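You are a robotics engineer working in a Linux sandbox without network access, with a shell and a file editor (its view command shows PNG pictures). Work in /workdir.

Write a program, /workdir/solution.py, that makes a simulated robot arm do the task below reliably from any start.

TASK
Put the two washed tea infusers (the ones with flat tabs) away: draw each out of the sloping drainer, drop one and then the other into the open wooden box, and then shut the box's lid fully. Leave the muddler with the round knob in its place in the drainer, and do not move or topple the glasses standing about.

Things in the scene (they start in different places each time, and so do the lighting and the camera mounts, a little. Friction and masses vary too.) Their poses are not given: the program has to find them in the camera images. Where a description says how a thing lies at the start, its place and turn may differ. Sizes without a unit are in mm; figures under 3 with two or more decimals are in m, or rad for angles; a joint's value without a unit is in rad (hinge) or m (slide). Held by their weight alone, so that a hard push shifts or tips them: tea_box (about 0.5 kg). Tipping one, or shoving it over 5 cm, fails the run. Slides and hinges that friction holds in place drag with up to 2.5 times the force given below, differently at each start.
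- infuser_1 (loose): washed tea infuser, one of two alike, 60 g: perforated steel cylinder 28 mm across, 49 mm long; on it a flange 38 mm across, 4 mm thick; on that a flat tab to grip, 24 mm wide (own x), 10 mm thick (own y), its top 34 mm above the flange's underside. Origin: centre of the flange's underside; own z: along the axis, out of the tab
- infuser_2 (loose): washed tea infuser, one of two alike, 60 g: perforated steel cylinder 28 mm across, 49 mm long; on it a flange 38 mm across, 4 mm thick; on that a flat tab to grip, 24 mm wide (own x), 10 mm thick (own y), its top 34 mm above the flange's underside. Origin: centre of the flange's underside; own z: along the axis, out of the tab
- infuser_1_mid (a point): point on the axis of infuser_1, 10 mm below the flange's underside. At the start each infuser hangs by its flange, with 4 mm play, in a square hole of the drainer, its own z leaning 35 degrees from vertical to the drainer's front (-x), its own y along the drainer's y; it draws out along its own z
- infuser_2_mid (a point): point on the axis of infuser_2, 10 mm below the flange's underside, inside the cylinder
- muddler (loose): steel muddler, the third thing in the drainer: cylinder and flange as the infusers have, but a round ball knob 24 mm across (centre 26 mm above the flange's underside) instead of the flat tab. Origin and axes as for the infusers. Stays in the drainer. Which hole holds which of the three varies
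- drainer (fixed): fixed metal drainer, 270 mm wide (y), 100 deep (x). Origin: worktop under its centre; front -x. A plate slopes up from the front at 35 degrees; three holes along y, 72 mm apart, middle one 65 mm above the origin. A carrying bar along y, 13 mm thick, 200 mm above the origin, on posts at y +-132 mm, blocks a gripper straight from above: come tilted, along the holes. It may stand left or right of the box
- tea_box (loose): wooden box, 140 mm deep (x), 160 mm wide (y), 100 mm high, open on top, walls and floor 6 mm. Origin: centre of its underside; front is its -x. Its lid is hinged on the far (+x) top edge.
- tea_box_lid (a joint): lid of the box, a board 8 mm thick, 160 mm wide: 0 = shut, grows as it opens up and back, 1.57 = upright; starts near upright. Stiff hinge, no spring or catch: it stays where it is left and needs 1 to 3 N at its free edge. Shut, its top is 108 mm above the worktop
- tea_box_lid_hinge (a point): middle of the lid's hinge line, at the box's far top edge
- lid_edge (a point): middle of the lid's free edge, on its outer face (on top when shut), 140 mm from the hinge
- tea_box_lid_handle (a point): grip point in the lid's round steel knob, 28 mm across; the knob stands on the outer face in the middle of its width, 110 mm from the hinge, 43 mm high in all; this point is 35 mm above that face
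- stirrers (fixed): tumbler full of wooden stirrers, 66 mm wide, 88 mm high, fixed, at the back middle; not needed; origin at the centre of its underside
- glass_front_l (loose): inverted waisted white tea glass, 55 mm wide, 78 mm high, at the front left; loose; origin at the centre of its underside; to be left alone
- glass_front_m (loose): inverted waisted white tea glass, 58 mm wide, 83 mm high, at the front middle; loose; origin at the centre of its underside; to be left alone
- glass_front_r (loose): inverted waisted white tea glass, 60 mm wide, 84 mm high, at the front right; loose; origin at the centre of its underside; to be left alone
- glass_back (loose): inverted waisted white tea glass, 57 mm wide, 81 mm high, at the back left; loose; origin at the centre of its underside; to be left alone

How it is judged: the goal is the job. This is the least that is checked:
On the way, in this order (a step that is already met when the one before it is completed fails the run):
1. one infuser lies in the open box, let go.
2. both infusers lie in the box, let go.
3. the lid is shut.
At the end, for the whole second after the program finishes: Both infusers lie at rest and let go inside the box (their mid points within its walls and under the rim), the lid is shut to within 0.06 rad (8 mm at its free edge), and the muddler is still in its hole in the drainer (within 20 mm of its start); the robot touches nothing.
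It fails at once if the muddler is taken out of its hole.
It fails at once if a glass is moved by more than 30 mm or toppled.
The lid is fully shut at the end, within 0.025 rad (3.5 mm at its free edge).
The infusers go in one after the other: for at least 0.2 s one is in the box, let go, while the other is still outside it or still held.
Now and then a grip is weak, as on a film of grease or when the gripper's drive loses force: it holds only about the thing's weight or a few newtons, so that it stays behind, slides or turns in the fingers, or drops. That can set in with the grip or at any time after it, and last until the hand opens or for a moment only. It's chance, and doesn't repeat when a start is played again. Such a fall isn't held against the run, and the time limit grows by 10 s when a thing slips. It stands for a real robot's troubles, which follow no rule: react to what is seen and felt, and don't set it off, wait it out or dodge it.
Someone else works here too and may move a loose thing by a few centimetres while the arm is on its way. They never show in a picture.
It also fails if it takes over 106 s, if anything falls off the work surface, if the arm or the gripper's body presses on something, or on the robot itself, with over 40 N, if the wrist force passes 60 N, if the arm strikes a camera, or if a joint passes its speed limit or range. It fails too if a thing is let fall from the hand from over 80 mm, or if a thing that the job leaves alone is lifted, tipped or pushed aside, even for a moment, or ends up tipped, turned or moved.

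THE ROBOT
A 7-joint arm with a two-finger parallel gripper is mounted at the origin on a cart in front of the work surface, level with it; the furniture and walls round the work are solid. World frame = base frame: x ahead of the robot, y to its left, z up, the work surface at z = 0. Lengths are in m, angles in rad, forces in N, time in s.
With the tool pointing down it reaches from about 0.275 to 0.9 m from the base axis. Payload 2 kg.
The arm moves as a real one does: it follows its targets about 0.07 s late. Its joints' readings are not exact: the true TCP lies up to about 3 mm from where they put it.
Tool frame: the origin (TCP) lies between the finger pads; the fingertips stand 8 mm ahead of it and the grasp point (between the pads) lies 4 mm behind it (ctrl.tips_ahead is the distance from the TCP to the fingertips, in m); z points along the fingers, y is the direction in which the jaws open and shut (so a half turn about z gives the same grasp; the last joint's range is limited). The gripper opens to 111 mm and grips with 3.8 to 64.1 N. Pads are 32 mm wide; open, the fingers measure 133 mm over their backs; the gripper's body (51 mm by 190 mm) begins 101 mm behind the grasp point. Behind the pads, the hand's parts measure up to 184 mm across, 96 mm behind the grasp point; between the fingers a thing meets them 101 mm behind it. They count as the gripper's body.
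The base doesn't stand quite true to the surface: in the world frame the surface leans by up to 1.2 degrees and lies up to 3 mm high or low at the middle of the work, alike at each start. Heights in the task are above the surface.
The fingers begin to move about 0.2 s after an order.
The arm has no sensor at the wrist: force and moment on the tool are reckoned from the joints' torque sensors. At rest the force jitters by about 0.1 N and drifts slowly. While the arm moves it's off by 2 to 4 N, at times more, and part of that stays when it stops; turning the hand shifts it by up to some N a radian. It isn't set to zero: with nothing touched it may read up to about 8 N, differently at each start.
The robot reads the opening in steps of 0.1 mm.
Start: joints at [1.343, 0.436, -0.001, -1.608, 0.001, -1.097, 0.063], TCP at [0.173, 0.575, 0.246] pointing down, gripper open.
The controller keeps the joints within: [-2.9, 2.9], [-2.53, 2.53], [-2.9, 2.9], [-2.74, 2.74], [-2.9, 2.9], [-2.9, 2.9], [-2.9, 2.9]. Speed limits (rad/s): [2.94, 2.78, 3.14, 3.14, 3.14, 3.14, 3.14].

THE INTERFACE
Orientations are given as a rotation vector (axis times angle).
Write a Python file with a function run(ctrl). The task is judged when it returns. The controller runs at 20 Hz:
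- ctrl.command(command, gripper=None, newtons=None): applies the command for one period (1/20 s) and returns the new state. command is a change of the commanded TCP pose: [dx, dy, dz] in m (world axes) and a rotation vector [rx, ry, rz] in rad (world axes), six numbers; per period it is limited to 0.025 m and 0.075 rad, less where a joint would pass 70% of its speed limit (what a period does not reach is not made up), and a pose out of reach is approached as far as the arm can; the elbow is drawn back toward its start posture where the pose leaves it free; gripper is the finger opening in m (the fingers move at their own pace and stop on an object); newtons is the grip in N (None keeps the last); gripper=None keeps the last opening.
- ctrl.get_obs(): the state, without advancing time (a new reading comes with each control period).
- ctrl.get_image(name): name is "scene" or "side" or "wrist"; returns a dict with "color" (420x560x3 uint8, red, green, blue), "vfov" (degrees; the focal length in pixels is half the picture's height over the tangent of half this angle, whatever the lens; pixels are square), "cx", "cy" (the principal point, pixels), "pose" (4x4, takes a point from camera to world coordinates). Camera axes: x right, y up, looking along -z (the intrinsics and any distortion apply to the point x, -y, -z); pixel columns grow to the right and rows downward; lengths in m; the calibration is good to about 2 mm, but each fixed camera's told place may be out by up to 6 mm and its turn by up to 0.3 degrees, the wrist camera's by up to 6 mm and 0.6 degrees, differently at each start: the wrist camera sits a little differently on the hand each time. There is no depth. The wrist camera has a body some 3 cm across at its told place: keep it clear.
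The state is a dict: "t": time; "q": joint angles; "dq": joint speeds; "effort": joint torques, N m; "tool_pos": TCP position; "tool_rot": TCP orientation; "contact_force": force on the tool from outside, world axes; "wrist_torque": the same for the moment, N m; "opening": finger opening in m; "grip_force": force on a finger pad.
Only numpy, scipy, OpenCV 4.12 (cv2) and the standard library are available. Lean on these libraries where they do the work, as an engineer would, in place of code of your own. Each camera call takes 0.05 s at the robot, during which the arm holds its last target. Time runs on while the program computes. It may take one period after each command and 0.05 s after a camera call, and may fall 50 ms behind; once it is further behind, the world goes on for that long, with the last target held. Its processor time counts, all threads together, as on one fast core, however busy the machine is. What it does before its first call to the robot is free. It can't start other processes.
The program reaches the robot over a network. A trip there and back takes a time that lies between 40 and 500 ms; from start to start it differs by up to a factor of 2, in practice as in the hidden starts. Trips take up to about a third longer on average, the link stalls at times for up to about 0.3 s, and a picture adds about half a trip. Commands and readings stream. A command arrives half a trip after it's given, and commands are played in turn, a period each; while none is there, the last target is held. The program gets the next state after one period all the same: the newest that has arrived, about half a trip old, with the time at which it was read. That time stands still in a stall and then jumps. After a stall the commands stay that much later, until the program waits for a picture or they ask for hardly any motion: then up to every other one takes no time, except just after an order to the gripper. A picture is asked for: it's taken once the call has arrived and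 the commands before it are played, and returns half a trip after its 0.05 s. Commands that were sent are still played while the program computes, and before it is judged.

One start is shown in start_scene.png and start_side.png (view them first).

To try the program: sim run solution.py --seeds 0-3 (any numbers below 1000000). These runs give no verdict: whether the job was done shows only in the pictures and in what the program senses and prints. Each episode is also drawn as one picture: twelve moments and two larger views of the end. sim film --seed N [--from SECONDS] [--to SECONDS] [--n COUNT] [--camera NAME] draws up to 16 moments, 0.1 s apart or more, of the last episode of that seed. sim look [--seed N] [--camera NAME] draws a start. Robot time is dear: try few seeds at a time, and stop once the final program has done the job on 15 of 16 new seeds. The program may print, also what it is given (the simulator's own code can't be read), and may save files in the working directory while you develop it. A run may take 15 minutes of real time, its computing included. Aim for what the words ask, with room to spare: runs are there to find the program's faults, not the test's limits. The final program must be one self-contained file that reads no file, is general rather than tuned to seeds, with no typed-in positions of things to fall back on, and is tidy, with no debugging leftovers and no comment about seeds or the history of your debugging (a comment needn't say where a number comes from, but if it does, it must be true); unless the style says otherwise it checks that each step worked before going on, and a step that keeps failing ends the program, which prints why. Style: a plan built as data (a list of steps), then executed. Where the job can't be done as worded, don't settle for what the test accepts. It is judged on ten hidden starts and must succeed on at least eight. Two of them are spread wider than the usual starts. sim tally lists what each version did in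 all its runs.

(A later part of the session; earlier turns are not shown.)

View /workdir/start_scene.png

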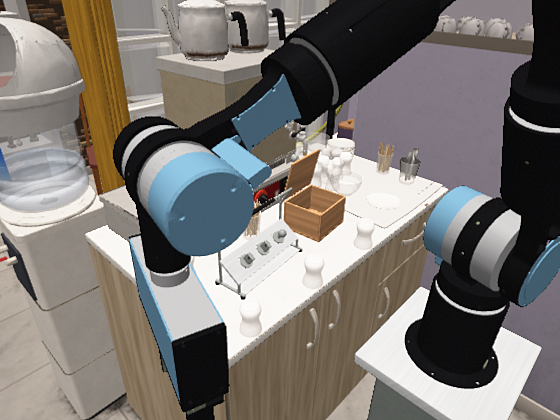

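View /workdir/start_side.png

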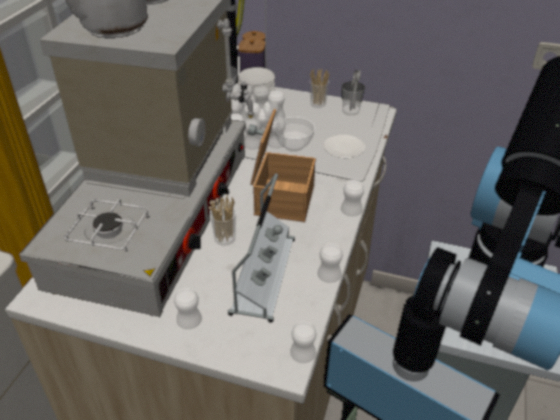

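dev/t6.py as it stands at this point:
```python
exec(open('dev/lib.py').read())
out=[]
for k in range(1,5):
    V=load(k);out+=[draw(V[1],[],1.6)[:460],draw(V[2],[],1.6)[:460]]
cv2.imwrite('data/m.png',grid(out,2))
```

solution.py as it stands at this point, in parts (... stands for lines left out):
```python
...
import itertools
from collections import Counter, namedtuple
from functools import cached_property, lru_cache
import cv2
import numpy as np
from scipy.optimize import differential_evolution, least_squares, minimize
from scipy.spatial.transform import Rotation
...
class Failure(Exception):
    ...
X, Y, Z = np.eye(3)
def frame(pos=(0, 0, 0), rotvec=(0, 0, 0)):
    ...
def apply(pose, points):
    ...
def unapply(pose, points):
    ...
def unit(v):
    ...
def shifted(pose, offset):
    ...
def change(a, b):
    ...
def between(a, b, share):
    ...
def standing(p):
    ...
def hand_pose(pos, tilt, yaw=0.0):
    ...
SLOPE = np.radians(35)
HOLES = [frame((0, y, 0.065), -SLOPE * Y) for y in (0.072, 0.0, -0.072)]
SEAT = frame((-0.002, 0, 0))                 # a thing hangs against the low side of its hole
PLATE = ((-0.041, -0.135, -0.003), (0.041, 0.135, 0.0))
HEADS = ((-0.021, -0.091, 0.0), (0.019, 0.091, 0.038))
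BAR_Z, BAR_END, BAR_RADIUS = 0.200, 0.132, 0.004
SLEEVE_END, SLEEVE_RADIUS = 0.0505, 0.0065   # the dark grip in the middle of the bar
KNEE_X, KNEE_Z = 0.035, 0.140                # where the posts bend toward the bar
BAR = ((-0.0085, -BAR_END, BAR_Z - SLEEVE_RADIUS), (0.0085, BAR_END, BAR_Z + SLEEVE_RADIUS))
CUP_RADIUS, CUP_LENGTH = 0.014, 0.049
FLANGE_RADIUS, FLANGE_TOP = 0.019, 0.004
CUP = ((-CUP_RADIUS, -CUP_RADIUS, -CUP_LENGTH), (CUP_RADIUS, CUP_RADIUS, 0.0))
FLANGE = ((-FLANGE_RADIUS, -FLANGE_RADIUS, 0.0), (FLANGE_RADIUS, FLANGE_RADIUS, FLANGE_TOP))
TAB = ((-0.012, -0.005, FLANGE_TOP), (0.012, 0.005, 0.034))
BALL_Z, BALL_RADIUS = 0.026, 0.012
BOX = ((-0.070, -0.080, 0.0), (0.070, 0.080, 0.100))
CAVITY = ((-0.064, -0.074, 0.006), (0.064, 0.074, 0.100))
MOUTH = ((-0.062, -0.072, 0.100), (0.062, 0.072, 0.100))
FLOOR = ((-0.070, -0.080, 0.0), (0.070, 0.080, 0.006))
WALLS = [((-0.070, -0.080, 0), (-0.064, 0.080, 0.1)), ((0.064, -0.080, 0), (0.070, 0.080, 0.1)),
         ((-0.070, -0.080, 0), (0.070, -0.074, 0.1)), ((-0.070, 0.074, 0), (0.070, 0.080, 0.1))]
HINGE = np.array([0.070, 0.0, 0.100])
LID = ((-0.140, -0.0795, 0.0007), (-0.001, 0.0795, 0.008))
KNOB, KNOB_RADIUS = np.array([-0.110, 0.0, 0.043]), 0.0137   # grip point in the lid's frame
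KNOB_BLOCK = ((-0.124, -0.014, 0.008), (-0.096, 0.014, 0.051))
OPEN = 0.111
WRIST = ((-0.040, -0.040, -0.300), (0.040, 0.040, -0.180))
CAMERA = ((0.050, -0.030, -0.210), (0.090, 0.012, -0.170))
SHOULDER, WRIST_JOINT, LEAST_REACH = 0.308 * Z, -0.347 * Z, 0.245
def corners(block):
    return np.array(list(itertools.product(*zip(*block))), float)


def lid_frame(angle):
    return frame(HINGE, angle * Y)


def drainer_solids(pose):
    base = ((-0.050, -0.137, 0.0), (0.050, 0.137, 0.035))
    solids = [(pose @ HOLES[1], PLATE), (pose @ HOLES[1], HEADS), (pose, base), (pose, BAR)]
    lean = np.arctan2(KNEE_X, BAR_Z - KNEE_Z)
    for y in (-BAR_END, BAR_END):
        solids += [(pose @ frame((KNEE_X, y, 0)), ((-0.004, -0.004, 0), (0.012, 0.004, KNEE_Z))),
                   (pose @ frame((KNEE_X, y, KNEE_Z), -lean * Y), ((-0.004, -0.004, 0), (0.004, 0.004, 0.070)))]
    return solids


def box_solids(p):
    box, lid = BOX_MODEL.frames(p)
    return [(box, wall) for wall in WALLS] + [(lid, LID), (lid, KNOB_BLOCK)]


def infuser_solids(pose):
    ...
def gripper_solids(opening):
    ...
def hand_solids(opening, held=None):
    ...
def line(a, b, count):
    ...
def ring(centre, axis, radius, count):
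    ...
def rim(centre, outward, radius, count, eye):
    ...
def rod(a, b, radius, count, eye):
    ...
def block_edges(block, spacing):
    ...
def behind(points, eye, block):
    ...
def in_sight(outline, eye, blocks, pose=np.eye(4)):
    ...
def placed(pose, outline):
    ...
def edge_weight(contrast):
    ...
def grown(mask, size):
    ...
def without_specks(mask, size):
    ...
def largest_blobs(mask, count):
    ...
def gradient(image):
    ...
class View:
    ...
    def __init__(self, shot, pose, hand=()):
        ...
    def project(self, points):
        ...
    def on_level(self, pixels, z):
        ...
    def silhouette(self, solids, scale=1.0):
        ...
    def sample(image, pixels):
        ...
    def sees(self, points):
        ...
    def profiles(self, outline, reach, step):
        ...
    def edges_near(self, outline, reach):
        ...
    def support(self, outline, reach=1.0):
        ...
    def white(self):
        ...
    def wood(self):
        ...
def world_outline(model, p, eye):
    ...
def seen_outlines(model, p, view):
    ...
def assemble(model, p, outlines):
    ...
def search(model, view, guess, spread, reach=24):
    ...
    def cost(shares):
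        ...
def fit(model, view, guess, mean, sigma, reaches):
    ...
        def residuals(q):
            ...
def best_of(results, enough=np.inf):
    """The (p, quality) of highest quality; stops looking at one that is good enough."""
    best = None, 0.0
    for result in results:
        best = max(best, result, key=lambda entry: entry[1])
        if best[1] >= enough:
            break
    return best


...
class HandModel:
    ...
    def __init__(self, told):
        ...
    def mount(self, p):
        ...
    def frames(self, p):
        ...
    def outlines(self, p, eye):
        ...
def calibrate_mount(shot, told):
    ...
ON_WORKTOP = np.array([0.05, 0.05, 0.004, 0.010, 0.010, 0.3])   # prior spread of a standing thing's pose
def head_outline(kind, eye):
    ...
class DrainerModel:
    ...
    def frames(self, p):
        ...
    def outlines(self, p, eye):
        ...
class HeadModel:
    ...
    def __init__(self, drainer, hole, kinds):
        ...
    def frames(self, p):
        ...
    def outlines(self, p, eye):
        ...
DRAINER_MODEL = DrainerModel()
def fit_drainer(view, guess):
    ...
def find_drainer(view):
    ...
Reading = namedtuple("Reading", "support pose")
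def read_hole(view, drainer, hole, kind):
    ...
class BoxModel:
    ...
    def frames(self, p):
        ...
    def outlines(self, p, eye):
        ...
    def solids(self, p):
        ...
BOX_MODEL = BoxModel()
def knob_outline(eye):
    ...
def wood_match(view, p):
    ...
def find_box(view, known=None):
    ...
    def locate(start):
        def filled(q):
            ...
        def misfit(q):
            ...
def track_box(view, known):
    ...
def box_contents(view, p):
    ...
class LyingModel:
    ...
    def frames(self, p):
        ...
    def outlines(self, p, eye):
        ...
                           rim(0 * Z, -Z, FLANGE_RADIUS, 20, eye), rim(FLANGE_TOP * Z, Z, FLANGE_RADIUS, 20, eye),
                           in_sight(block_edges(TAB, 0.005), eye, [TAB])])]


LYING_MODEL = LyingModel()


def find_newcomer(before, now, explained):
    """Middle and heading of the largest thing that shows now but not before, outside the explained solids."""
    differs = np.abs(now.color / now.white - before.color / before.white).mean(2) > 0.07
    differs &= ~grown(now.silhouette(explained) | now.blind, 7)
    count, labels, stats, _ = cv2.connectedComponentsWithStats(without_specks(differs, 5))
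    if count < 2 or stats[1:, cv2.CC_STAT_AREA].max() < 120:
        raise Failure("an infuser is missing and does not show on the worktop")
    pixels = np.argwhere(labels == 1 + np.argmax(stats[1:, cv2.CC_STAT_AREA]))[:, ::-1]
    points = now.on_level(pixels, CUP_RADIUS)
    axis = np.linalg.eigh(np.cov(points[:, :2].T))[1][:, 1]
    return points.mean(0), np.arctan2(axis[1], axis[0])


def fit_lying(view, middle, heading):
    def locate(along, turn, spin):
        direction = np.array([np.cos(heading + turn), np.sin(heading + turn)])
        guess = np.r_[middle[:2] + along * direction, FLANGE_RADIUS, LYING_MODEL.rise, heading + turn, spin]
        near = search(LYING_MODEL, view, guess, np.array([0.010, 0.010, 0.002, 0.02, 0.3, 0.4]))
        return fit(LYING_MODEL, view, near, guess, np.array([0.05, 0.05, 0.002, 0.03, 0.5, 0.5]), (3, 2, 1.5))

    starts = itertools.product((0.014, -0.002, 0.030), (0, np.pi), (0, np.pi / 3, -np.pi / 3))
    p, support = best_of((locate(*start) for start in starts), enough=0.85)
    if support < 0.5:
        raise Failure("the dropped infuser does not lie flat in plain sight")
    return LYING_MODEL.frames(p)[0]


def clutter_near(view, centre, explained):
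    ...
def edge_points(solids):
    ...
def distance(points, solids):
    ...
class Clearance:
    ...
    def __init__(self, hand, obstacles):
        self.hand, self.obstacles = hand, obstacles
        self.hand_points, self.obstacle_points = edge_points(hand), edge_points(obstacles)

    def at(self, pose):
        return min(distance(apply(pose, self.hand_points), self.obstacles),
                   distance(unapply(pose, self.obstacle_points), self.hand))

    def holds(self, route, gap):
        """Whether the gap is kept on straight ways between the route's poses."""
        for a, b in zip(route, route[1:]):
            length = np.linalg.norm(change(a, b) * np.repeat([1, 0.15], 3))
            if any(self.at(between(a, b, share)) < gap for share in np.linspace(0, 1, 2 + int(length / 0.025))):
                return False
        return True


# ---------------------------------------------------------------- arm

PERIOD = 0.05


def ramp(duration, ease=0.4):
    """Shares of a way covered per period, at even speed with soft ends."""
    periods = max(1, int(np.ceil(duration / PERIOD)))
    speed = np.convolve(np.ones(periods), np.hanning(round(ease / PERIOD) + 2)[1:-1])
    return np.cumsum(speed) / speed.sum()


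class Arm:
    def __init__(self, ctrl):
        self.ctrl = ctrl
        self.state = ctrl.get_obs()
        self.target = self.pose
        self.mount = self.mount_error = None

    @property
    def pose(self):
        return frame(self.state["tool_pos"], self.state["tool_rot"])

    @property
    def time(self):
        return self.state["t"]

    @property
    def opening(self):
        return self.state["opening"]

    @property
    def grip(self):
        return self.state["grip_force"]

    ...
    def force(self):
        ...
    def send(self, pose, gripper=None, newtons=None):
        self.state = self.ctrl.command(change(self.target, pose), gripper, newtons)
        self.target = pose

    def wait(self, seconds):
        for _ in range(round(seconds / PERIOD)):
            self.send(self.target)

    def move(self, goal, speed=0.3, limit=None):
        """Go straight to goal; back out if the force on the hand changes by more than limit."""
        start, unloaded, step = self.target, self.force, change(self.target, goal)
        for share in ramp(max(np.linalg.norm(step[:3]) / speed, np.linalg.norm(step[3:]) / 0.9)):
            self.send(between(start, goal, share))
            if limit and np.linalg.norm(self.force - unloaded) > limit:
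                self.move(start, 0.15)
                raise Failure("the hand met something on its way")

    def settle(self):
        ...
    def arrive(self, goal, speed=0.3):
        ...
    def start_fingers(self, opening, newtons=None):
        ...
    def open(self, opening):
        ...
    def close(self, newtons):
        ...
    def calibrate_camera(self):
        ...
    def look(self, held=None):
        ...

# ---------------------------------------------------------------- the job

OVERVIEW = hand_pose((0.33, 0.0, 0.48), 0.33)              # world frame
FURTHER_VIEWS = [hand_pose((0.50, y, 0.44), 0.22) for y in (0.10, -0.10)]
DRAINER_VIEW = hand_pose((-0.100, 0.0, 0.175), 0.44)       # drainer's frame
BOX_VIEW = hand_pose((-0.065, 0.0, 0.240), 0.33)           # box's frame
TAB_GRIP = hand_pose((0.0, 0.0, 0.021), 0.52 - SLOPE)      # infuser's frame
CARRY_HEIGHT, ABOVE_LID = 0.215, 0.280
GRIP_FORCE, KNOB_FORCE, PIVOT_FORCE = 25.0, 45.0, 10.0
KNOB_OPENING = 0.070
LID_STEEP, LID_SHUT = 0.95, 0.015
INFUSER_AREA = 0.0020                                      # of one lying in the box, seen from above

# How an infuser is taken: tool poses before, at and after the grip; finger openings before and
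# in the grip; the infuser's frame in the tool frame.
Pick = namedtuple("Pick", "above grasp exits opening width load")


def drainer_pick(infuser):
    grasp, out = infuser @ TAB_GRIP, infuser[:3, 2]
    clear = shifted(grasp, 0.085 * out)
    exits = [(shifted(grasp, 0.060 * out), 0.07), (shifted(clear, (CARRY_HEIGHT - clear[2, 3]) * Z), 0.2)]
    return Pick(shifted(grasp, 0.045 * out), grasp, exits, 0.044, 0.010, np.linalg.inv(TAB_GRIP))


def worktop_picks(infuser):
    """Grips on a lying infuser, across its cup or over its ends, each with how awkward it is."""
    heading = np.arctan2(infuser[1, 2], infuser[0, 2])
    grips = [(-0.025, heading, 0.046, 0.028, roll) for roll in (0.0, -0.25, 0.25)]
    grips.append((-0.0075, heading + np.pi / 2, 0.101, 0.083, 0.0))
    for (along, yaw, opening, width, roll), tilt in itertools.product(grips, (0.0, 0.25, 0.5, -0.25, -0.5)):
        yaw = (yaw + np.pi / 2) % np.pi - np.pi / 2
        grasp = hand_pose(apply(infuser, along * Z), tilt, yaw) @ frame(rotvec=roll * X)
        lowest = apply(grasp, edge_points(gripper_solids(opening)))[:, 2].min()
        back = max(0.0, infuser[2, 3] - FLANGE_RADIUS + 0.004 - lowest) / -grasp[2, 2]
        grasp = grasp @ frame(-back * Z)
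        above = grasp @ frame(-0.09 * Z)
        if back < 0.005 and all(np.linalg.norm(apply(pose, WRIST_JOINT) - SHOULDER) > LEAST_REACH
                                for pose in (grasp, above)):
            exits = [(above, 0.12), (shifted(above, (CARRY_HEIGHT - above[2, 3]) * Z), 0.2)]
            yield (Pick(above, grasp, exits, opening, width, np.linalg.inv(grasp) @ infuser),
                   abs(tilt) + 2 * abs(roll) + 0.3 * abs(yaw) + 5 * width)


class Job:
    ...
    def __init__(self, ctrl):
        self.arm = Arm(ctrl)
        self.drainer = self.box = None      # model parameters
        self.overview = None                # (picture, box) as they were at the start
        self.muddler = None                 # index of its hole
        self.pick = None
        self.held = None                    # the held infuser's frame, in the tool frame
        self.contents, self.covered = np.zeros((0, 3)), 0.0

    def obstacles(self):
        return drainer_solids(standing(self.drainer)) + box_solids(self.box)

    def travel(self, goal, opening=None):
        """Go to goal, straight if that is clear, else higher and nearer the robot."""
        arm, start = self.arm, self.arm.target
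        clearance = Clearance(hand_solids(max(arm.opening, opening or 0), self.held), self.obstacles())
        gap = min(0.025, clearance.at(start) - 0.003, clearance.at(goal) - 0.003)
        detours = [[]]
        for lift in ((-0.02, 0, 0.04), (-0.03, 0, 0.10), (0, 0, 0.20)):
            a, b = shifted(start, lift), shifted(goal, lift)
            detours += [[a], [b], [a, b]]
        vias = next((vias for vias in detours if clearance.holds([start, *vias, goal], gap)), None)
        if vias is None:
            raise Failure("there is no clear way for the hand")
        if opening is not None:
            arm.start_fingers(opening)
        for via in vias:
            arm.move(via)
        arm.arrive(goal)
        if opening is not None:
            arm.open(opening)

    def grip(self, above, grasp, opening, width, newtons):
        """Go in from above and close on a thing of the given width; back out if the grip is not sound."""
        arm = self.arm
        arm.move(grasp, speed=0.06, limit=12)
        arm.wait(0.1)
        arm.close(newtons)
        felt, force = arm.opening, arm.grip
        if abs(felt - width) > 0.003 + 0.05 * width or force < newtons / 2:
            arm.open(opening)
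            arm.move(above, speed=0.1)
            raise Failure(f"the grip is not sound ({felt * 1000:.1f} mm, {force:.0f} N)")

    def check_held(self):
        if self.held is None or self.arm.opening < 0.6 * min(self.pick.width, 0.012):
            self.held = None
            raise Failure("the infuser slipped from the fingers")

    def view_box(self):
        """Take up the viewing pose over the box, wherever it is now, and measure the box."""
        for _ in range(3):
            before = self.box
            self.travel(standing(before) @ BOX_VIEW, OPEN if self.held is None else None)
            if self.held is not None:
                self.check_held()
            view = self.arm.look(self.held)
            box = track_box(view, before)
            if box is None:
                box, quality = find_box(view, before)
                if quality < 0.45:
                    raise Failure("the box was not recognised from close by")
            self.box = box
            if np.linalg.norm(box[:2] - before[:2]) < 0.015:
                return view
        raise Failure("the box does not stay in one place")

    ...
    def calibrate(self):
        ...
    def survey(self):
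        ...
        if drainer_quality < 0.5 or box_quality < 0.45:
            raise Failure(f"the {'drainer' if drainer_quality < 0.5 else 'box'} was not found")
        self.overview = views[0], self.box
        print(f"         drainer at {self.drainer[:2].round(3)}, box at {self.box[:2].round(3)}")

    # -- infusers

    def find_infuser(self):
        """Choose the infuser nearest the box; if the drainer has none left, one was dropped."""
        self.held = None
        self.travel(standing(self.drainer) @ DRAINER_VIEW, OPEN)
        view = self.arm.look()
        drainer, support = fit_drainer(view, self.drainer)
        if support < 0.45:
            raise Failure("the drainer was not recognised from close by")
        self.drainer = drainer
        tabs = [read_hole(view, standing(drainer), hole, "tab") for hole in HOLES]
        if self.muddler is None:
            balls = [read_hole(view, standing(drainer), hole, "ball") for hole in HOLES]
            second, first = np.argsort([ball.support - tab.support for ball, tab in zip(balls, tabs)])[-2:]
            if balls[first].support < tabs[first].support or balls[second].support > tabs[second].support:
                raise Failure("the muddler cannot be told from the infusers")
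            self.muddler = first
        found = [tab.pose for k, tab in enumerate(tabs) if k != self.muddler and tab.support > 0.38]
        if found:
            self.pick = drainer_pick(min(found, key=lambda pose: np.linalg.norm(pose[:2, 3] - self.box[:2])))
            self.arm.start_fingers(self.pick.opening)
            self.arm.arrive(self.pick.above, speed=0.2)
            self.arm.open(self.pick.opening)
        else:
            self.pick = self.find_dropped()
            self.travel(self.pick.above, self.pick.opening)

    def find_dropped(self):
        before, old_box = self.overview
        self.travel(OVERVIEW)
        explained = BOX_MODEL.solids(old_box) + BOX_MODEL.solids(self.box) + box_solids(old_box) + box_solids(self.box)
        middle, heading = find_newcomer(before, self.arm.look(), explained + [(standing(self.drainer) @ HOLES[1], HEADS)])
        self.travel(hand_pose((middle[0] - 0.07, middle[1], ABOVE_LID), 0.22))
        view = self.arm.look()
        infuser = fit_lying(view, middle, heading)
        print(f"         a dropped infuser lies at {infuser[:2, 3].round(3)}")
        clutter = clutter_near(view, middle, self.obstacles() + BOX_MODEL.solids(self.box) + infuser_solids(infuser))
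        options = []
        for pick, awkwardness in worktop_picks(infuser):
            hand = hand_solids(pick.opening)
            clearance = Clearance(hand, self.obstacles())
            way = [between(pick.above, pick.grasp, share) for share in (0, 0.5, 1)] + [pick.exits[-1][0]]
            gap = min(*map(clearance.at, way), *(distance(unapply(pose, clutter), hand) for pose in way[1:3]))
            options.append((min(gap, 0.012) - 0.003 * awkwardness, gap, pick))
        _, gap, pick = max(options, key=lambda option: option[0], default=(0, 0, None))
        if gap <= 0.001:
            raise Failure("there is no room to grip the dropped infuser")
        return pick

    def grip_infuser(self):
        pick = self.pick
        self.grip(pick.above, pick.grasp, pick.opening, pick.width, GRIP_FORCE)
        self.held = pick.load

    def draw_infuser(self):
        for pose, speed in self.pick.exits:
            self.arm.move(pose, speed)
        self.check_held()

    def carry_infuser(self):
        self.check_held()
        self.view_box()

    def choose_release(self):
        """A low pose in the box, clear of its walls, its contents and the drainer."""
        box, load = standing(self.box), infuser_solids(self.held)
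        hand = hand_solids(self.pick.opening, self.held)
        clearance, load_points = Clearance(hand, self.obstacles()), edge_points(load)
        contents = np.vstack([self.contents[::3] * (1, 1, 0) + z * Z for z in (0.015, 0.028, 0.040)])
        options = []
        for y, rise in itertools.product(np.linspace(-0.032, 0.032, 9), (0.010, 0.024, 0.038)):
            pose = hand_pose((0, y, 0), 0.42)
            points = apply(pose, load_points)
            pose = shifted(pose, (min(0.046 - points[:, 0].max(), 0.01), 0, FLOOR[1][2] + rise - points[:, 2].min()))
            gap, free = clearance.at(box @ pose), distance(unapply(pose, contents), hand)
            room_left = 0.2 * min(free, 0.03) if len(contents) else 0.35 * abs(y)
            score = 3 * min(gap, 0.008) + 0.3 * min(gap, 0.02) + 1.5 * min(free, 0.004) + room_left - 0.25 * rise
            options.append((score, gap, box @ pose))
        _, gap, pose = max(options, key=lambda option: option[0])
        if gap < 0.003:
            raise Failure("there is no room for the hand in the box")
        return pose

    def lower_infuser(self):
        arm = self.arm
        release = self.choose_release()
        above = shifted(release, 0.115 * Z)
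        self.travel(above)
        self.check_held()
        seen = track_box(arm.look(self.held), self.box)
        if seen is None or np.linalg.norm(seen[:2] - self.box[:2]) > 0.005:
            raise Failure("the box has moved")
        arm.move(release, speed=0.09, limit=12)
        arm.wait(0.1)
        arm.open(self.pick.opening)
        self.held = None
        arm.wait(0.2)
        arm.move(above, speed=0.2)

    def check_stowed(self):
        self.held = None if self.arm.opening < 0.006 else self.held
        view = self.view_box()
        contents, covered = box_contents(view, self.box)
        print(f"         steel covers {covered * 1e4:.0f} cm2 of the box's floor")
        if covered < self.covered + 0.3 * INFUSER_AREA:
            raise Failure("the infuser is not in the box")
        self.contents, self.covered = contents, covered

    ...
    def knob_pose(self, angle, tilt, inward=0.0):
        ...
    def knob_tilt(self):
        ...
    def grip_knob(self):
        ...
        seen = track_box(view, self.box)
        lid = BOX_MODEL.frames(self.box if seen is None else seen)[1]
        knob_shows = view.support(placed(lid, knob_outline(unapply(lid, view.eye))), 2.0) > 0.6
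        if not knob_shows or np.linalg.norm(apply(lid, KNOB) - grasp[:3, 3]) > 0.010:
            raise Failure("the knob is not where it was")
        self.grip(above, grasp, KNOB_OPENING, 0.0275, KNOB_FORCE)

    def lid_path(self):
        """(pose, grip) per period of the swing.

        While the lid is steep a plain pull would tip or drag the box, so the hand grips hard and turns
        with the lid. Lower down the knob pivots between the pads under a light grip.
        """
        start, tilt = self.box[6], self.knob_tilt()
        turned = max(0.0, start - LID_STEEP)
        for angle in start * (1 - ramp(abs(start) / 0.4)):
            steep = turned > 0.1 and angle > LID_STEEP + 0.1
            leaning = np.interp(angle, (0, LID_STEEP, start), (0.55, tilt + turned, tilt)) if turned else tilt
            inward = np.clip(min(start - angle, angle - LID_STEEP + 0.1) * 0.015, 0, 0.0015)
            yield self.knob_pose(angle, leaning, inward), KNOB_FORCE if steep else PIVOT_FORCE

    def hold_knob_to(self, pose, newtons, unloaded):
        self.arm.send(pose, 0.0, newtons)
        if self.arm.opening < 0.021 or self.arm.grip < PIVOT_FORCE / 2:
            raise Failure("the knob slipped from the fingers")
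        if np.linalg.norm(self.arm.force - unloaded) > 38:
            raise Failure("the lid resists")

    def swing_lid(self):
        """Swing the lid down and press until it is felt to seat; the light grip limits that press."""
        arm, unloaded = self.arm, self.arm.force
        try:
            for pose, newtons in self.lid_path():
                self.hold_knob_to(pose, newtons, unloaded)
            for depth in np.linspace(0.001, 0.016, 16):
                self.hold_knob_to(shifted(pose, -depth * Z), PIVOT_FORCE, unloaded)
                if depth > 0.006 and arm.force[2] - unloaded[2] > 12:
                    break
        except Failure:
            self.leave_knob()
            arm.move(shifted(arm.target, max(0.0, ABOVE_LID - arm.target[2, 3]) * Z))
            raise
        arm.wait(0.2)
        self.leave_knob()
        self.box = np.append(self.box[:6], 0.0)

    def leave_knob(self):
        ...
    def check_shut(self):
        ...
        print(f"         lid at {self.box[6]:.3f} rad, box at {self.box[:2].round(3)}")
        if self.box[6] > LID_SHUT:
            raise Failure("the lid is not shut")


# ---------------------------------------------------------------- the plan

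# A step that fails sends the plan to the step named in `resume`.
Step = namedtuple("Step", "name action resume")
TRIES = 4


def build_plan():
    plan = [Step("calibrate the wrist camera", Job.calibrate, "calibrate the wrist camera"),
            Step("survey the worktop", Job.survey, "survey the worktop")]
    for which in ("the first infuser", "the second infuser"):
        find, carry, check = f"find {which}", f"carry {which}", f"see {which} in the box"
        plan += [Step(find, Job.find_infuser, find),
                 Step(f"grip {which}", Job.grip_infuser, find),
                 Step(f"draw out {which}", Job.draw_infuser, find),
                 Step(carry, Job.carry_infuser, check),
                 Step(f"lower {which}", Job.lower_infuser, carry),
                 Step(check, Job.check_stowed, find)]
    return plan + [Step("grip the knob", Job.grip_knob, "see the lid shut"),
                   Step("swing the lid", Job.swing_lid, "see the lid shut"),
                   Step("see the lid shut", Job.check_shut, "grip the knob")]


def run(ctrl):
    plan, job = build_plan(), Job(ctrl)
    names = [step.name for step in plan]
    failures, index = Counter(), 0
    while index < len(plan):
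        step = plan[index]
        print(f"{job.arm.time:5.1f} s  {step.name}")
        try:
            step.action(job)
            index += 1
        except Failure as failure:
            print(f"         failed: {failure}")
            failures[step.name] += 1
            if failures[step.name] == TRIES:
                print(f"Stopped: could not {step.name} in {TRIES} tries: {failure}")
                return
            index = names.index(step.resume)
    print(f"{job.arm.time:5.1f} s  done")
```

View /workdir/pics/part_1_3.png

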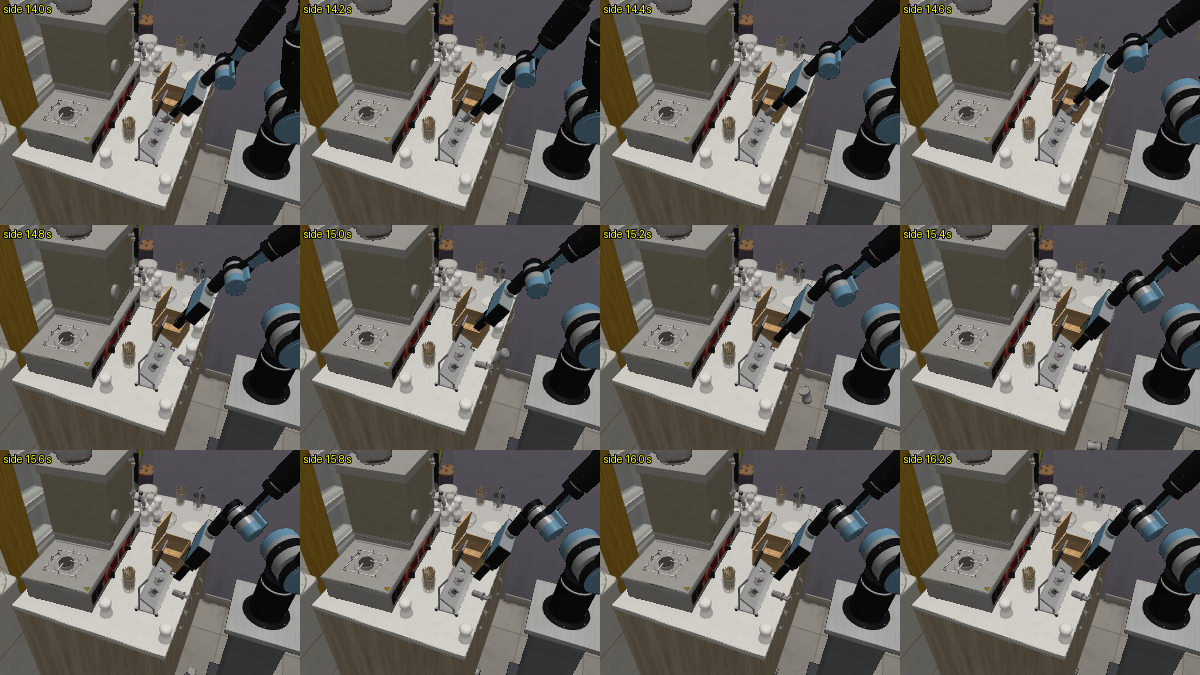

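```bash
cd /workdir; python3 - <<'E'
s=open('solution.py').read()
def rep(a,b,n=1):
    global s
    assert s.count(a)>=1,a
    s=s.replace(a,b)
def cut(a,b,new):
    global s
    i=s.index(a);j=s.index(b,i);s=s[:i]+new+s[j:]
cut("def drainer_solids","def box_solids",'''def handle_solids(pose):
    """The drainer's bar and posts."""
    solids, lean = [(pose, BAR)], np.arctan2(KNEE_X, BAR_Z - KNEE_Z)
    for y in (-BAR_END, BAR_END):
        solids += [(pose @ frame((KNEE_X, y, 0)), ((-0.004, -0.004, 0), (0.012, 0.004, KNEE_Z))),
                   (pose @ frame((KNEE_X, y, KNEE_Z), -lean * Y), ((-0.004, -0.004, 0), (0.004, 0.004, 0.070)))]
    return solids


def drainer_solids(pose):
    base = ((-0.050, -0.137, 0.0), (0.050, 0.137, 0.035))
    return [(pose @ HOLES[1], PLATE), (pose @ HOLES[1], HEADS), (pose, base)] + handle_solids(pose)


''')
rep("    best = None, 0.0\n    for result in results:\n        best = max(best, result, key=lambda entry: entry[1])","    best = None, -np.inf\n    for result in results:\n        best = max(best, result, key=lambda entry: entry[1])")
rep('"""The (p, quality) of highest quality; stops looking at one that is good enough."""','"""The (candidate, quality) of highest quality; stops looking at one that is good enough."""')
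cut("def find_newcomer","def fit_lying",'''def find_newcomer(before, now, explained, farthest):
    """Middle and heading of the largest thing that has darkened the picture, nearer than x = farthest."""
    darker = (before.color / before.white - now.color / now.white).mean(2) > 0.07
    known = now.silhouette(explained) | now.blind | (now.wood > 0) | (before.wood > 0)
    nearer = now.on_level(np.stack(np.mgrid[:now.cols, :now.rows]).T, CUP_RADIUS)[..., 0] < farthest
    count, labels, stats, _ = cv2.connectedComponentsWithStats(without_specks(darker & nearer & ~grown(known, 5), 5))
    if count < 2 or stats[1:, cv2.CC_STAT_AREA].max() < 120:
        raise Failure("an infuser is missing and does not show on the worktop")
    pixels = np.argwhere(labels == 1 + np.argmax(stats[1:, cv2.CC_STAT_AREA]))[:, ::-1]
    points = now.on_level(pixels, CUP_RADIUS)
    axis = np.linalg.eigh(np.cov(points[:, :2].T))[1][:, 1]
    return points.mean(0), np.arctan2(axis[1], axis[0])


''')
cut("    def holds(self","# ---------------------------------------------------------------- arm",'''    def along(self, route):
        """The least gap on straight ways between the route's poses; gives up at the first overlap."""
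        least = self.at(route[0])
        for a, b in zip(route, route[1:]):
            length = np.linalg.norm(change(a, b) * np.repeat([1, 0.15], 3))
            for share in np.linspace(0, 1, 2 + int(length / 0.022))[1:]:
                least = min(least, self.at(between(a, b, share)))
                if least <= 0:
                    return least
        return least


def reachable(pose):
    """Whether the wrist stays far enough from the shoulder for the elbow's range."""
    return np.linalg.norm(apply(pose, WRIST_JOINT) - SHOULDER) > LEAST_REACH


def detours(start, goal):
    """Lists of via poses, the shorter ones first."""
    yield []
    for lift in ((-0.025, 0, 0.01), (-0.03, 0, 0.05), (-0.01, 0, 0.11), (0, 0, 0.20)):
        a, b = shifted(start, lift), shifted(goal, lift)
        nearer = min(a[0, 3], b[0, 3])
        near_a, near_b = (shifted(pose, (nearer - pose[0, 3]) * X) for pose in (a, b))
        for vias in ([a], [b], [near_a], [near_b], [a, b], [near_a, near_b]):
            if all(map(reachable, vias)):
                yield vias


''')
rep("def move(self, goal, speed=0.3, limit=None):","def move(self, goal, speed=0.3, limit=20.0):")
rep("            if limit and np.linalg.norm(self.force - unloaded) > limit:\n                self.move(start, 0.15)","            if np.linalg.norm(self.force - unloaded) > limit:\n                self.move(start, 0.15, np.inf)")
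rep("TAB_GRIP = hand_pose((0.0, 0.0, 0.021), 0.52 - SLOPE)      # infuser's frame\n","")
cut("def drainer_pick","def worktop_picks",'''def drainer_picks(infuser):
    """Grips on the tab of a hanging infuser, the best first; all draw it out along its axis."""
    out = infuser[:3, 2]
    for tilt in (0.52, 0.40, 0.30, 0.70, 0.85):
        in_infuser = hand_pose((0, 0, 0.021 + 0.008 * abs(tilt - SLOPE)), tilt - SLOPE)
        grasp = infuser @ in_infuser
        clear = shifted(grasp, 0.085 * out)
        exits = [(shifted(grasp, 0.063 * out), 0.07), (shifted(clear, (CARRY_HEIGHT - clear[2, 3]) * Z), 0.2)]
        yield Pick(shifted(grasp, 0.045 * out), grasp, exits, 0.044, 0.010, np.linalg.inv(in_infuser))


''')
rep('''        if back < 0.005 and all(np.linalg.norm(apply(pose, WRIST_JOINT) - SHOULDER) > LEAST_REACH
                                for pose in (grasp, above)):''','''        if back < 0.005 and reachable(grasp) and reachable(above):''')
rep("        self.pick = None\n","        self.drainer_empty = False\n        self.pick = None\n")
cut("    def travel(self","    def grip(self",'''    def travel(self, goal, opening=None, speed=0.3):
        """Go to goal, straight if that leaves room, else by the first detour that does or the roomiest."""
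        arm, start = self.arm, self.arm.target
        clearance = Clearance(hand_solids(max(arm.opening, opening or 0), self.held), self.obstacles())
        at_ends = min(clearance.at(start), clearance.at(goal))
        vias, gap = best_of(((vias, clearance.along([start, *vias, goal])) for vias in detours(start, goal)),
                            enough=min(0.022, 0.8 * at_ends))
        if gap <= min(0.0, at_ends - 0.001):
            raise Failure("there is no clear way for the hand")
        if opening is not None:
            arm.start_fingers(opening)
        for via in vias:
            arm.move(via, speed)
        arm.arrive(goal, speed)
        if opening is not None:
            arm.open(opening)

''')
cut("    def check_held","    def view_box",'''    def holding(self):
        if self.arm.opening < 0.007:
            self.held = None
        return self.held is not None

    def check_held(self):
        if not self.holding():
            raise Failure("the infuser slipped from the fingers")

''')
cut("    def find_infuser","    def grip_infuser",'''    def find_infuser(self):
        """Bring the hand before the next infuser: in the drainer, or else one that was dropped."""
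        hanging = [] if self.drainer_empty else self.read_drainer()
        self.drainer_empty = not hanging
        self.pick = self.choose_hanging(hanging) if hanging else self.choose_dropped()
        self.travel(self.pick.above, self.pick.opening, speed=0.15)

    def read_drainer(self):
        """The frames of the infusers in the drainer."""
        self.travel(standing(self.drainer) @ DRAINER_VIEW, OPEN)
        view = self.arm.look()
        drainer, support = fit_drainer(view, self.drainer)
        if support < 0.45:
            raise Failure("the drainer was not recognised from close by")
        self.drainer = drainer
        tabs = [read_hole(view, standing(drainer), hole, "tab") for hole in HOLES]
        if self.muddler is None:
            balls = [read_hole(view, standing(drainer), hole, "ball") for hole in HOLES]
            roundness = [ball.support - tab.support for ball, tab in zip(balls, tabs)]
            if max(roundness) - np.median(roundness) < 0.25:
                raise Failure("the muddler cannot be told from the infusers")
            self.muddler = np.argmax(roundness)
        return [tab.pose for k, tab in enumerate(tabs) if k != self.muddler and tab.support > 0.38]

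    def choose_hanging(self, infusers):
        nearest = min(infusers, key=lambda pose: np.linalg.norm(pose[:2, 3] - self.box[:2]))
        clearance = Clearance(hand_solids(0.044), handle_solids(standing(self.drainer)) + box_solids(self.box))
        pick, gap = best_of(((pick, clearance.along([pick.grasp, *(pose for pose, _ in pick.exits)]))
                             for pick in drainer_picks(nearest)), enough=0.018)
        if gap <= 0:
            raise Failure("there is no room to grip the infuser")
        return pick

    def choose_dropped(self):
        before, old_box = self.overview
        self.travel(OVERVIEW, OPEN)
        view = self.arm.look()
        box, quality = find_box(view, self.box)
        self.box = box if quality > 0.6 else self.box
        explained = [solid for p in (old_box, self.box) for solid in BOX_MODEL.solids(p) + box_solids(p)]
        explained.append((standing(self.drainer) @ HOLES[1], HEADS))
        middle, heading = find_newcomer(before, view, explained, max(self.drainer[0], self.box[0]) + 0.07)

        self.travel(hand_pose((middle[0] - 0.07, middle[1], ABOVE_LID), 0.22))
        view = self.arm.look()
        infuser = fit_lying(view, middle, heading)
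        print(f"         a dropped infuser lies at {infuser[:2, 3].round(3)}")
        clutter = clutter_near(view, middle, self.obstacles() + BOX_MODEL.solids(self.box) + infuser_solids(infuser))

        def rated(pick, awkwardness):
            hand = hand_solids(pick.opening)
            low = (pick.grasp, between(pick.grasp, pick.above, 0.4))
            gap = min(Clearance(hand, self.obstacles()).along([pick.grasp, *(pose for pose, _ in pick.exits)]),
                      *(distance(unapply(pose, clutter), hand) for pose in low))
            return pick, min(gap, 0.012) - 0.003 * awkwardness if gap > 0.001 else -np.inf

        pick, _ = best_of(itertools.starmap(rated, worktop_picks(infuser)))
        if pick is None:
            raise Failure("there is no room to grip the dropped infuser")
        return pick

''')
rep('''    def carry_infuser(self):
        self.check_held()
        self.view_box()

''','')
cut("    def choose_release","    def lower_infuser",'''    def choose_release(self):
        """A low pose in the box, with the way down clear of its walls, its contents and the drainer."""
        box, hand = standing(self.box), hand_solids(self.pick.opening, self.held)
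        clearance, load = Clearance(hand, self.obstacles()), edge_points(infuser_solids(self.held))
        contents = np.vstack([self.contents[::3] * (1, 1, 0) + z * Z for z in (0.015, 0.028, 0.040)])

        def rated(tilt, yaw, y, rise):
            pose = hand_pose((0, 0, 0), tilt, yaw)
            low, high = apply(pose, load).min(0), apply(pose, load).max(0)
            pose[:3, 3] = min(0.046 - high[0], 0.01), y - (low[1] + high[1]) / 4, FLOOR[1][2] + rise - low[2]
            gap = clearance.along([box @ pose, shifted(box @ pose, 0.06 * Z)])
            free = distance(unapply(pose, contents), hand)
            room = 0.2 * min(free, 0.02) if len(contents) else 0.35 * min(abs(y), 0.024)
            score = 2 * min(gap, 0.008) + 0.3 * min(gap, 0.016) + 1.5 * min(free, 0.004) + room - 0.25 * rise
            return box @ pose, score if gap > 0.003 else -np.inf

        def best_with(tilt, yaw):
            return best_of(rated(tilt, yaw, y, rise) for y in np.linspace(-0.032, 0.032, 9) for rise in (0.010, 0.038))

        attitudes = ((0.42, 0), (0.42, 0.4), (0.42, -0.4), (0.70, 0), (0.18, 0))
        pose, _ = best_of(itertools.starmap(best_with, attitudes), enough=0.024)
        if pose is None:
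            raise Failure("there is no room for the hand in the box")
        return pose

''')
rep("        self.held = None if self.arm.opening < 0.006 else self.held\n        view = self.view_box()\n","        view = self.view_box()\n")
cut("    def lid_path","    def hold_knob_to",'''    def lid_path(self, last_tilt):
        """(pose, grip) per period of the swing.

        While the lid is steep a plain pull would tip or drag the box, so the hand grips hard and turns
        with the lid. Lower down the knob pivots between the pads under a light grip.
        """
        start, tilt = self.box[6], self.knob_tilt()
        turned = max(0.0, start - LID_STEEP)
        for angle in start * (1 - ramp(abs(start) / 0.4)):
            steep = turned > 0.1 and angle > LID_STEEP + 0.1
            leaning = np.interp(angle, (0, LID_STEEP, start), (last_tilt, tilt + turned, tilt)) if turned else tilt
            inward = np.clip(min(start - angle, angle - LID_STEEP + 0.1) * 0.015, 0, 0.0015)
            yield self.knob_pose(angle, leaning, inward), KNOB_FORCE if steep else PIVOT_FORCE

    def choose_lid_path(self):
        clearance = Clearance(hand_solids(KNOB_OPENING), drainer_solids(standing(self.drainer)))

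        def rated(last_tilt):
            path = list(self.lid_path(last_tilt))
            poses = [pose for pose, _ in path[::8]] + [shifted(path[-1][0], -LID_PRESS * Z)]
            return path, min(map(clearance.at, poses)) if all(map(reachable, poses)) else -1.0

        return best_of(map(rated, (0.55, 0.35, 0.15, 0.75)), enough=0.012)[0]

''')
rep("in self.lid_path():","in self.choose_lid_path():")
rep("np.linspace(0.001, 0.016, 16)","np.linspace(0, LID_PRESS, 17)")
rep("LID_STEEP, LID_SHUT = 0.95, 0.015","LID_STEEP, LID_SHUT = 0.95, 0.015                          # lid angles\nLID_PRESS = 0.016                                          # longest stroke of the last press")
cut("# A step that fails sends","def run(",'''# A step that fails sends the plan to the step named in `resume`, or is repeated if there is none.
# With an infuser still in the hand it goes to `resume_holding` in the same way.
Step = namedtuple("Step", "name action resume resume_holding", defaults=(None, None))
TRIES = 4


def build_plan():
    plan = [Step("calibrate the wrist camera", Job.calibrate), Step("survey the worktop", Job.survey)]
    for which in ("the first infuser", "the second infuser"):
        find, carry, check = f"find {which}", f"carry {which}", f"see {which} in the box"
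        plan += [Step(find, Job.find_infuser),
                 Step(f"grip {which}", Job.grip_infuser, find),
                 Step(f"draw out {which}", Job.draw_infuser, find),
                 Step(carry, Job.view_box, check),
                 Step(f"lower {which}", Job.lower_infuser, check, carry),
                 Step(check, Job.check_stowed, find)]
    return plan + [Step("grip the knob", Job.grip_knob, "see the lid shut"),
                   Step("swing the lid", Job.swing_lid, "see the lid shut"),
                   Step("see the lid shut", Job.check_shut, "grip the knob")]


''')
rep("index = names.index(step.resume)","index = names.index((step.resume_holding if job.holding() else step.resume) or step.name)")
open('solution.py','w').write(s)
E
sed -i 's/np.linalg.inv(TAB_GRIP)/next(drainer_picks(np.eye(4))).load/' dev/lib.py
cat > dev/mock.py <<'E'
# kinematic dry run of the plan on random layouts: perception is replaced by the truth
exec(open('dev/lib.py').read())
import io,contextlib
rng=np.random.default_rng(int(sys.argv[1]))
class Ctl:
    def __init__(s): s.T=hand_pose((.173,.575,.246),0,1.28);s.t=0;s.o=.111;s.g=0;s.log=[];s.job=None
    def get_obs(s): return dict(t=s.t,tool_pos=s.T[:3,3].copy(),tool_rot=Rotation.from_matrix(s.T[:3,:3]).as_rotvec(),opening=s.o,grip_force=s.g,contact_force=np.zeros(3))
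    def command(s,c,g=None,n=None):
        p=s.T[:3,3]+c[:3];s.T=frame(rotvec=c[3:])@s.T;s.T[:3,3]=p;s.t+=.05
        if g is not None:
            if g>0:s.o=g;s.g=0
            else: s.o=.0275 if s.step in('grip_knob','swing_lid') else .01;s.g=n
        if np.abs(c).max()>1e-4:s.log.append((s.step,s.T.copy(),s.o,s.job.held,s.job.box))
        return s.get_obs()
Arm.calibrate_camera=lambda s:None
Arm.look=lambda s,h=None:type('V',(),dict(support=lambda *a:1,eye=np.ones(3)))()
track_box=lambda v,k:k
J0=Job.__init__
def ji(s,c):J0(s,c);c.job=s
Job.__init__=ji
for nme in 'survey find_infuser grip_infuser draw_infuser lower_infuser check_stowed grip_knob swing_lid check_shut calibrate'.split():
    def w(f,nme):
        def g(s): s.arm.ctrl.step=nme;return f(s)
        return g
    setattr(Job,nme,w(getattr(Job,nme),nme))
for trial in range(int(sys.argv[2])):
    while True:
        left=rng.random()<.5
        d=np.r_[rng.uniform(.46,.61),rng.uniform(-.16,-.03) if left else rng.uniform(.04,.17),0,0,0,rng.uniform(-.25,.25)]
        b=np.r_[rng.uniform(.43,.57),rng.uniform(.14,.27) if left else rng.uniform(-.22,-.12),0,0,0,rng.uniform(-.25,.25),rng.uniform(1.33,1.65)]
        g=Clearance(box_solids(b),drainer_solids(standing(d))).at(np.eye(4))
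        if .008<g<.06 and abs(b[1]-d[1])>.21:break
    holes=list(rng.permutation(3)[:2]);cont=[]
    find_drainer=lambda v:(d,1);find_box=lambda v,k=None:(b,1)
    def rd(s):
        s.travel(standing(d)@DRAINER_VIEW,OPEN);return [standing(d)@HOLES[k]@SEAT for k in holes]
    Job.read_drainer=rd
    def bc(v,p):
        T,held=[(T,h) for st,T,o,h,_ in c.log if st=='lower_infuser' and h is not None][-1];I=np.linalg.inv(standing(b))@T@held
        k=min(holes,key=lambda k:np.linalg.norm((standing(d)@HOLES[k])[:2,3]-b[:2]));holes.remove(k)
        cont.append(I[:3,3]);P=np.mgrid[-.055:.03:.002,-.016:.016:.002,0:1].reshape(3,-1).T+[0,I[1,3],0];return P,.002*len(cont)
    box_contents=bc
    c=Ctl();out=io.StringIO();t0=time.process_time()
    with contextlib.redirect_stdout(out):run(c)
    t0=time.process_time()-t0;worst={}
    for st,T,o,h,bb in c.log[::2]:
        if bb is None: continue
        obs=(handle_solids(standing(d)) if st in('grip_infuser','draw_infuser') and T[2,3]<.17 else drainer_solids(standing(d)))+([] if st=='swing_lid' else box_solids(bb)[:-1])
        worst[st]=min(worst.get(st,1),Clearance(hand_solids(o,h),obs).at(T))
    reach=min(np.linalg.norm(apply(T,WRIST_JOINT)-SHOULDER) for _,T,*_ in c.log)
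    f=set(l.strip() for l in out.getvalue().split('\n') if 'failed' in l);k=min(worst,key=worst.get)
    print(np.round(d[[0,1,5]],2),np.round(b[[0,1,5,6]],2),'gap %.0f t %.0f cpu %.1f reach %.3f'%(g*1e3,c.t,t0,reach),k,'%.0f'%(worst[k]*1e3),'z',[round(x[2]*1e3) for x in cont],f or '')
E
for k in 0 1 2 3; do OMP_NUM_THREADS=1 OPENBLAS_NUM_THREADS=1 python3 dev/mock.py $k 14 > data/o$k.txt & done; wait; cat data/o[0-3].txt
```

```text
[ 0.51  0.12 -0.08] [ 0.48 -0.13 -0.14  1.53] gap 30 t 38 cpu 1.0 reach 0.303 lower_infuser 8 z [66, 66] 
[ 0.52 -0.08  0.25] [0.56 0.2  0.13 1.49] gap 50 t 41 cpu 1.5 reach 0.323 lower_infuser 15 z [66, 66] 
[0.53 0.07 0.15] [ 0.56 -0.19  0.02  1.47] gap 42 t 38 cpu 0.8 reach 0.340 draw_infuser 13 z [66, 66] 
[0.51 0.08 0.18] [ 0.55 -0.17 -0.08  1.65] gap 16 t 39 cpu 1.3 reach 0.318 grip_knob 9 z [66, 66] 
[ 0.48 -0.07  0.11] [0.45 0.19 0.21 1.51] gap 43 t 38 cpu 1.0 reach 0.283 lower_infuser 10 z [66, 66] 
[ 0.55  0.08 -0.16] [ 0.52 -0.2   0.04  1.52] gap 57 t 40 cpu 1.2 reach 0.345 draw_infuser 13 z [66, 66] 
[ 0.47  0.15 -0.06] [ 0.48 -0.12  0.14  1.49] gap 43 t 40 cpu 1.2 reach 0.318 draw_infuser 13 z [66, 66] 
[ 0.57 -0.05  0.24] [0.55 0.2  0.24 1.64] gap 28 t 42 cpu 1.8 reach 0.370 grip_knob 10 z [66, 66] 
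[ 0.49  0.11 -0.24] [ 0.53 -0.15  0.07  1.53] gap 37 t 42 cpu 2.5 reach 0.335 draw_infuser 10 z [66, 66] 
[ 0.61 -0.04 -0.17] [ 0.51  0.23 -0.18  1.43] gap 39 t 39 cpu 1.1 reach 0.404 draw_infuser 13 z [66, 66] 
[0.51 0.07 0.16] [ 0.51 -0.17 -0.12  1.35] gap 16 t 37 cpu 1.1 reach 0.320 lower_infuser 14 z [66, 66] 
[0.49 0.12 0.23] [ 0.53 -0.12  0.04  1.64] gap 16 t 39 cpu 1.3 reach 0.308 grip_knob 10 z [66, 66] 
[ 0.48 -0.07  0.17] [0.52 0.19 0.04 1.51] gap 31 t 42 cpu 1.9 reach 0.311 draw_infuser 13 z [66, 66] 
[0.49 0.06 0.  ] [ 0.54 -0.2  -0.21  1.51] gap 24 t 40 cpu 1.3 reach 0.295 draw_infuser 13 z [66, 66] 
[0.6  0.06 0.22] [ 0.47 -0.18  0.16  1.46] gap 54 t 39 cpu 1.1 reach 0.352 draw_infuser 13 z [66, 66] 
[ 0.57 -0.09 -0.09] [ 0.54  0.18 -0.02  1.37] gap 49 t 38 cpu 0.9 reach 0.378 draw_infuser 13 z [66, 66] 
[0.5  0.06 0.23] [ 0.5  -0.21  0.06  1.58] gap 45 t 39 cpu 1.2 reach 0.307 grip_knob 12 z [66, 66] 
[ 0.47  0.11 -0.02] [ 0.44 -0.16  0.18  1.52] gap 36 t 39 cpu 1.2 reach 0.276 draw_infuser 13 z [66, 66] 
[ 0.47 -0.05  0.18] [ 0.55  0.2  -0.11  1.33] gap 32 t 41 cpu 1.9 reach 0.297 lower_infuser 10 z [66, 66] 
[ 0.5  -0.06  0.1 ] [ 0.45  0.19 -0.04  1.54] gap 28 t 39 cpu 1.2 reach 0.316 grip_knob 13 z [66, 66] 
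[0.58 0.08 0.13] [ 0.5  -0.21  0.23  1.46] gap 47 t 39 cpu 1.2 reach 0.381 draw_infuser 13 z [66, 66] 
[0.57 0.09 0.07] [ 0.48 -0.18  0.    1.34] gap 48 t 37 cpu 0.8 reach 0.337 draw_infuser 13 z [66, 66] 
[ 0.5   0.14 -0.03] [ 0.46 -0.13 -0.24  1.43] gap 45 t 38 cpu 0.8 reach 0.278 draw_infuser 13 z [66, 66] 
[ 0.59 -0.08  0.15] [0.52 0.19 0.13 1.34] gap 57 t 38 cpu 0.8 reach 0.351 draw_infuser 13 z [66, 66] 
[ 0.59 -0.12 -0.24] [ 0.55  0.15 -0.2   1.64] gap 33 t 39 cpu 1.2 reach 0.356 grip_knob 10 z [67, 66] 
[ 0.54  0.1  -0.04] [ 0.51 -0.12 -0.02  1.6 ] gap 11 t 38 cpu 1.0 reach 0.329 check_stowed 6 z [66, 66] 
[ 0.61  0.07 -0.01] [ 0.48 -0.16 -0.12  1.36] gap 16 t 38 cpu 1.1 reach 0.313 draw_infuser 13 z [66, 66] 
[ 0.6  -0.03  0.07] [ 0.47  0.23 -0.14  1.43] gap 48 t 39 cpu 1.0 reach 0.288 draw_infuser 13 z [67, 66] 
[ 0.56  0.09 -0.16] [ 0.48 -0.17  0.2   1.58] gap 32 t 39 cpu 1.2 reach 0.355 grip_knob 12 z [66, 66] 
[0.56 0.09 0.01] [ 0.51 -0.13 -0.03  1.62] gap 9 t 38 cpu 1.1 reach 0.334 grip_knob 11 z [66, 66] 
[0.59 0.09 0.24] [ 0.51 -0.14 -0.05  1.39] gap 11 t 38 cpu 1.0 reach 0.309 grip_knob 16 z [67, 66] 
[ 0.52 -0.11  0.01] [ 0.43  0.16 -0.15  1.47] gap 46 t 39 cpu 0.8 reach 0.308 draw_infuser 13 z [66, 66] 
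[ 0.55  0.05 -0.12] [ 0.52 -0.18 -0.03  1.59] gap 12 t 38 cpu 0.8 reach 0.346 check_stowed 7 z [66, 66] 
[ 0.59  0.07 -0.17] [ 0.48 -0.16  0.23  1.56] gap 12 t 39 cpu 1.3 reach 0.328 grip_knob 13 z [67, 66] 
[0.56 0.1  0.21] [ 0.53 -0.13 -0.19  1.39] gap 11 t 37 cpu 0.9 reach 0.340 draw_infuser 13 z [66, 66] 
[ 0.47 -0.06 -0.23] [ 0.53  0.18 -0.01  1.62] gap 16 t 39 cpu 1.3 reach 0.282 grip_knob 11 z [66, 66] 
[ 0.53  0.07 -0.22] [ 0.45 -0.18 -0.21  1.38] gap 46 t 37 cpu 1.1 reach 0.295 draw_infuser 13 z [66, 66] 
[ 0.58 -0.1  -0.11] [0.49 0.17 0.12 1.35] gap 60 t 37 cpu 1.0 reach 0.324 draw_infuser 13 z [66, 66] 
[0.51 0.1  0.11] [ 0.51 -0.16 -0.01  1.63] gap 34 t 38 cpu 0.9 reach 0.319 grip_knob 10 z [66, 66] 
[ 0.58 -0.04  0.16] [ 0.48  0.19 -0.13  1.35] gap 9 t 38 cpu 1.0 reach 0.314 lower_infuser 14 z [67, 66] 
[0.48 0.06 0.14] [ 0.53 -0.17 -0.11  1.55] gap 12 t 40 cpu 1.3 reach 0.294 grip_knob 13 z [66, 66] 
[ 0.6   0.07 -0.17] [ 0.56 -0.2  -0.14  1.59] gap 58 t 39 cpu 1.1 reach 0.384 grip_knob 12 z [66, 66] 
[ 0.5  -0.06  0.04] [ 0.44  0.2  -0.01  1.38] gap 34 t 37 cpu 1.0 reach 0.298 grip_knob 16 z [66, 66] 
[ 0.56  0.08 -0.25] [ 0.57 -0.19 -0.09  1.62] gap 44 t 42 cpu 1.7 reach 0.360 grip_knob 11 z [66, 66] 
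[ 0.48 -0.07 -0.1 ] [0.55 0.18 0.03 1.46] gap 25 t 40 cpu 1.5 reach 0.293 draw_infuser 13 z [66, 66] 
[ 0.55 -0.07  0.08] [ 0.5   0.21 -0.15  1.49] gap 56 t 39 cpu 0.9 reach 0.362 draw_infuser 13 z [66, 66] 
[ 0.54 -0.06 -0.05] [ 0.43  0.21 -0.15  1.57] gap 40 t 39 cpu 0.9 reach 0.241 grip_knob 12 z [67, 66] 
[0.54 0.14 0.22] [ 0.55 -0.15  0.16  1.59] gap 59 t 39 cpu 0.9 reach 0.362 grip_knob 12 z [66, 66] 
[ 0.52 -0.07 -0.21] [ 0.45  0.21 -0.05  1.54] gap 48 t 39 cpu 1.1 reach 0.326 grip_knob 13 z [66, 66] 
[ 0.5   0.06 -0.11] [ 0.48 -0.2   0.02  1.63] gap 34 t 39 cpu 1.2 reach 0.296 grip_knob 10 z [66, 66] 
[ 0.56 -0.04  0.25] [0.45 0.21 0.19 1.35] gap 53 t 38 cpu 1.1 reach 0.307 draw_infuser 13 z [66, 66] 
[ 0.54  0.13 -0.09] [ 0.52 -0.16  0.14  1.48] gap 55 t 38 cpu 1.2 reach 0.349 draw_infuser 15 z [66, 66] 
[ 0.53 -0.09 -0.11] [0.55 0.17 0.02 1.38] gap 31 t 37 cpu 1.5 reach 0.335 check_stowed 12 z [66, 66] 
[0.59 0.06 0.06] [ 0.55 -0.2  -0.04  1.56] gap 37 t 38 cpu 1.2 reach 0.392 grip_knob 13 z [66, 66] 
[ 0.58 -0.06  0.21] [0.5  0.22 0.03 1.39] gap 58 t 38 cpu 1.1 reach 0.365 draw_infuser 13 z [66, 66] 
[0.6  0.04 0.08] [ 0.48 -0.21 -0.18  1.58] gap 42 t 38 cpu 1.1 reach 0.302 grip_knob 12 z [67, 66]
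```

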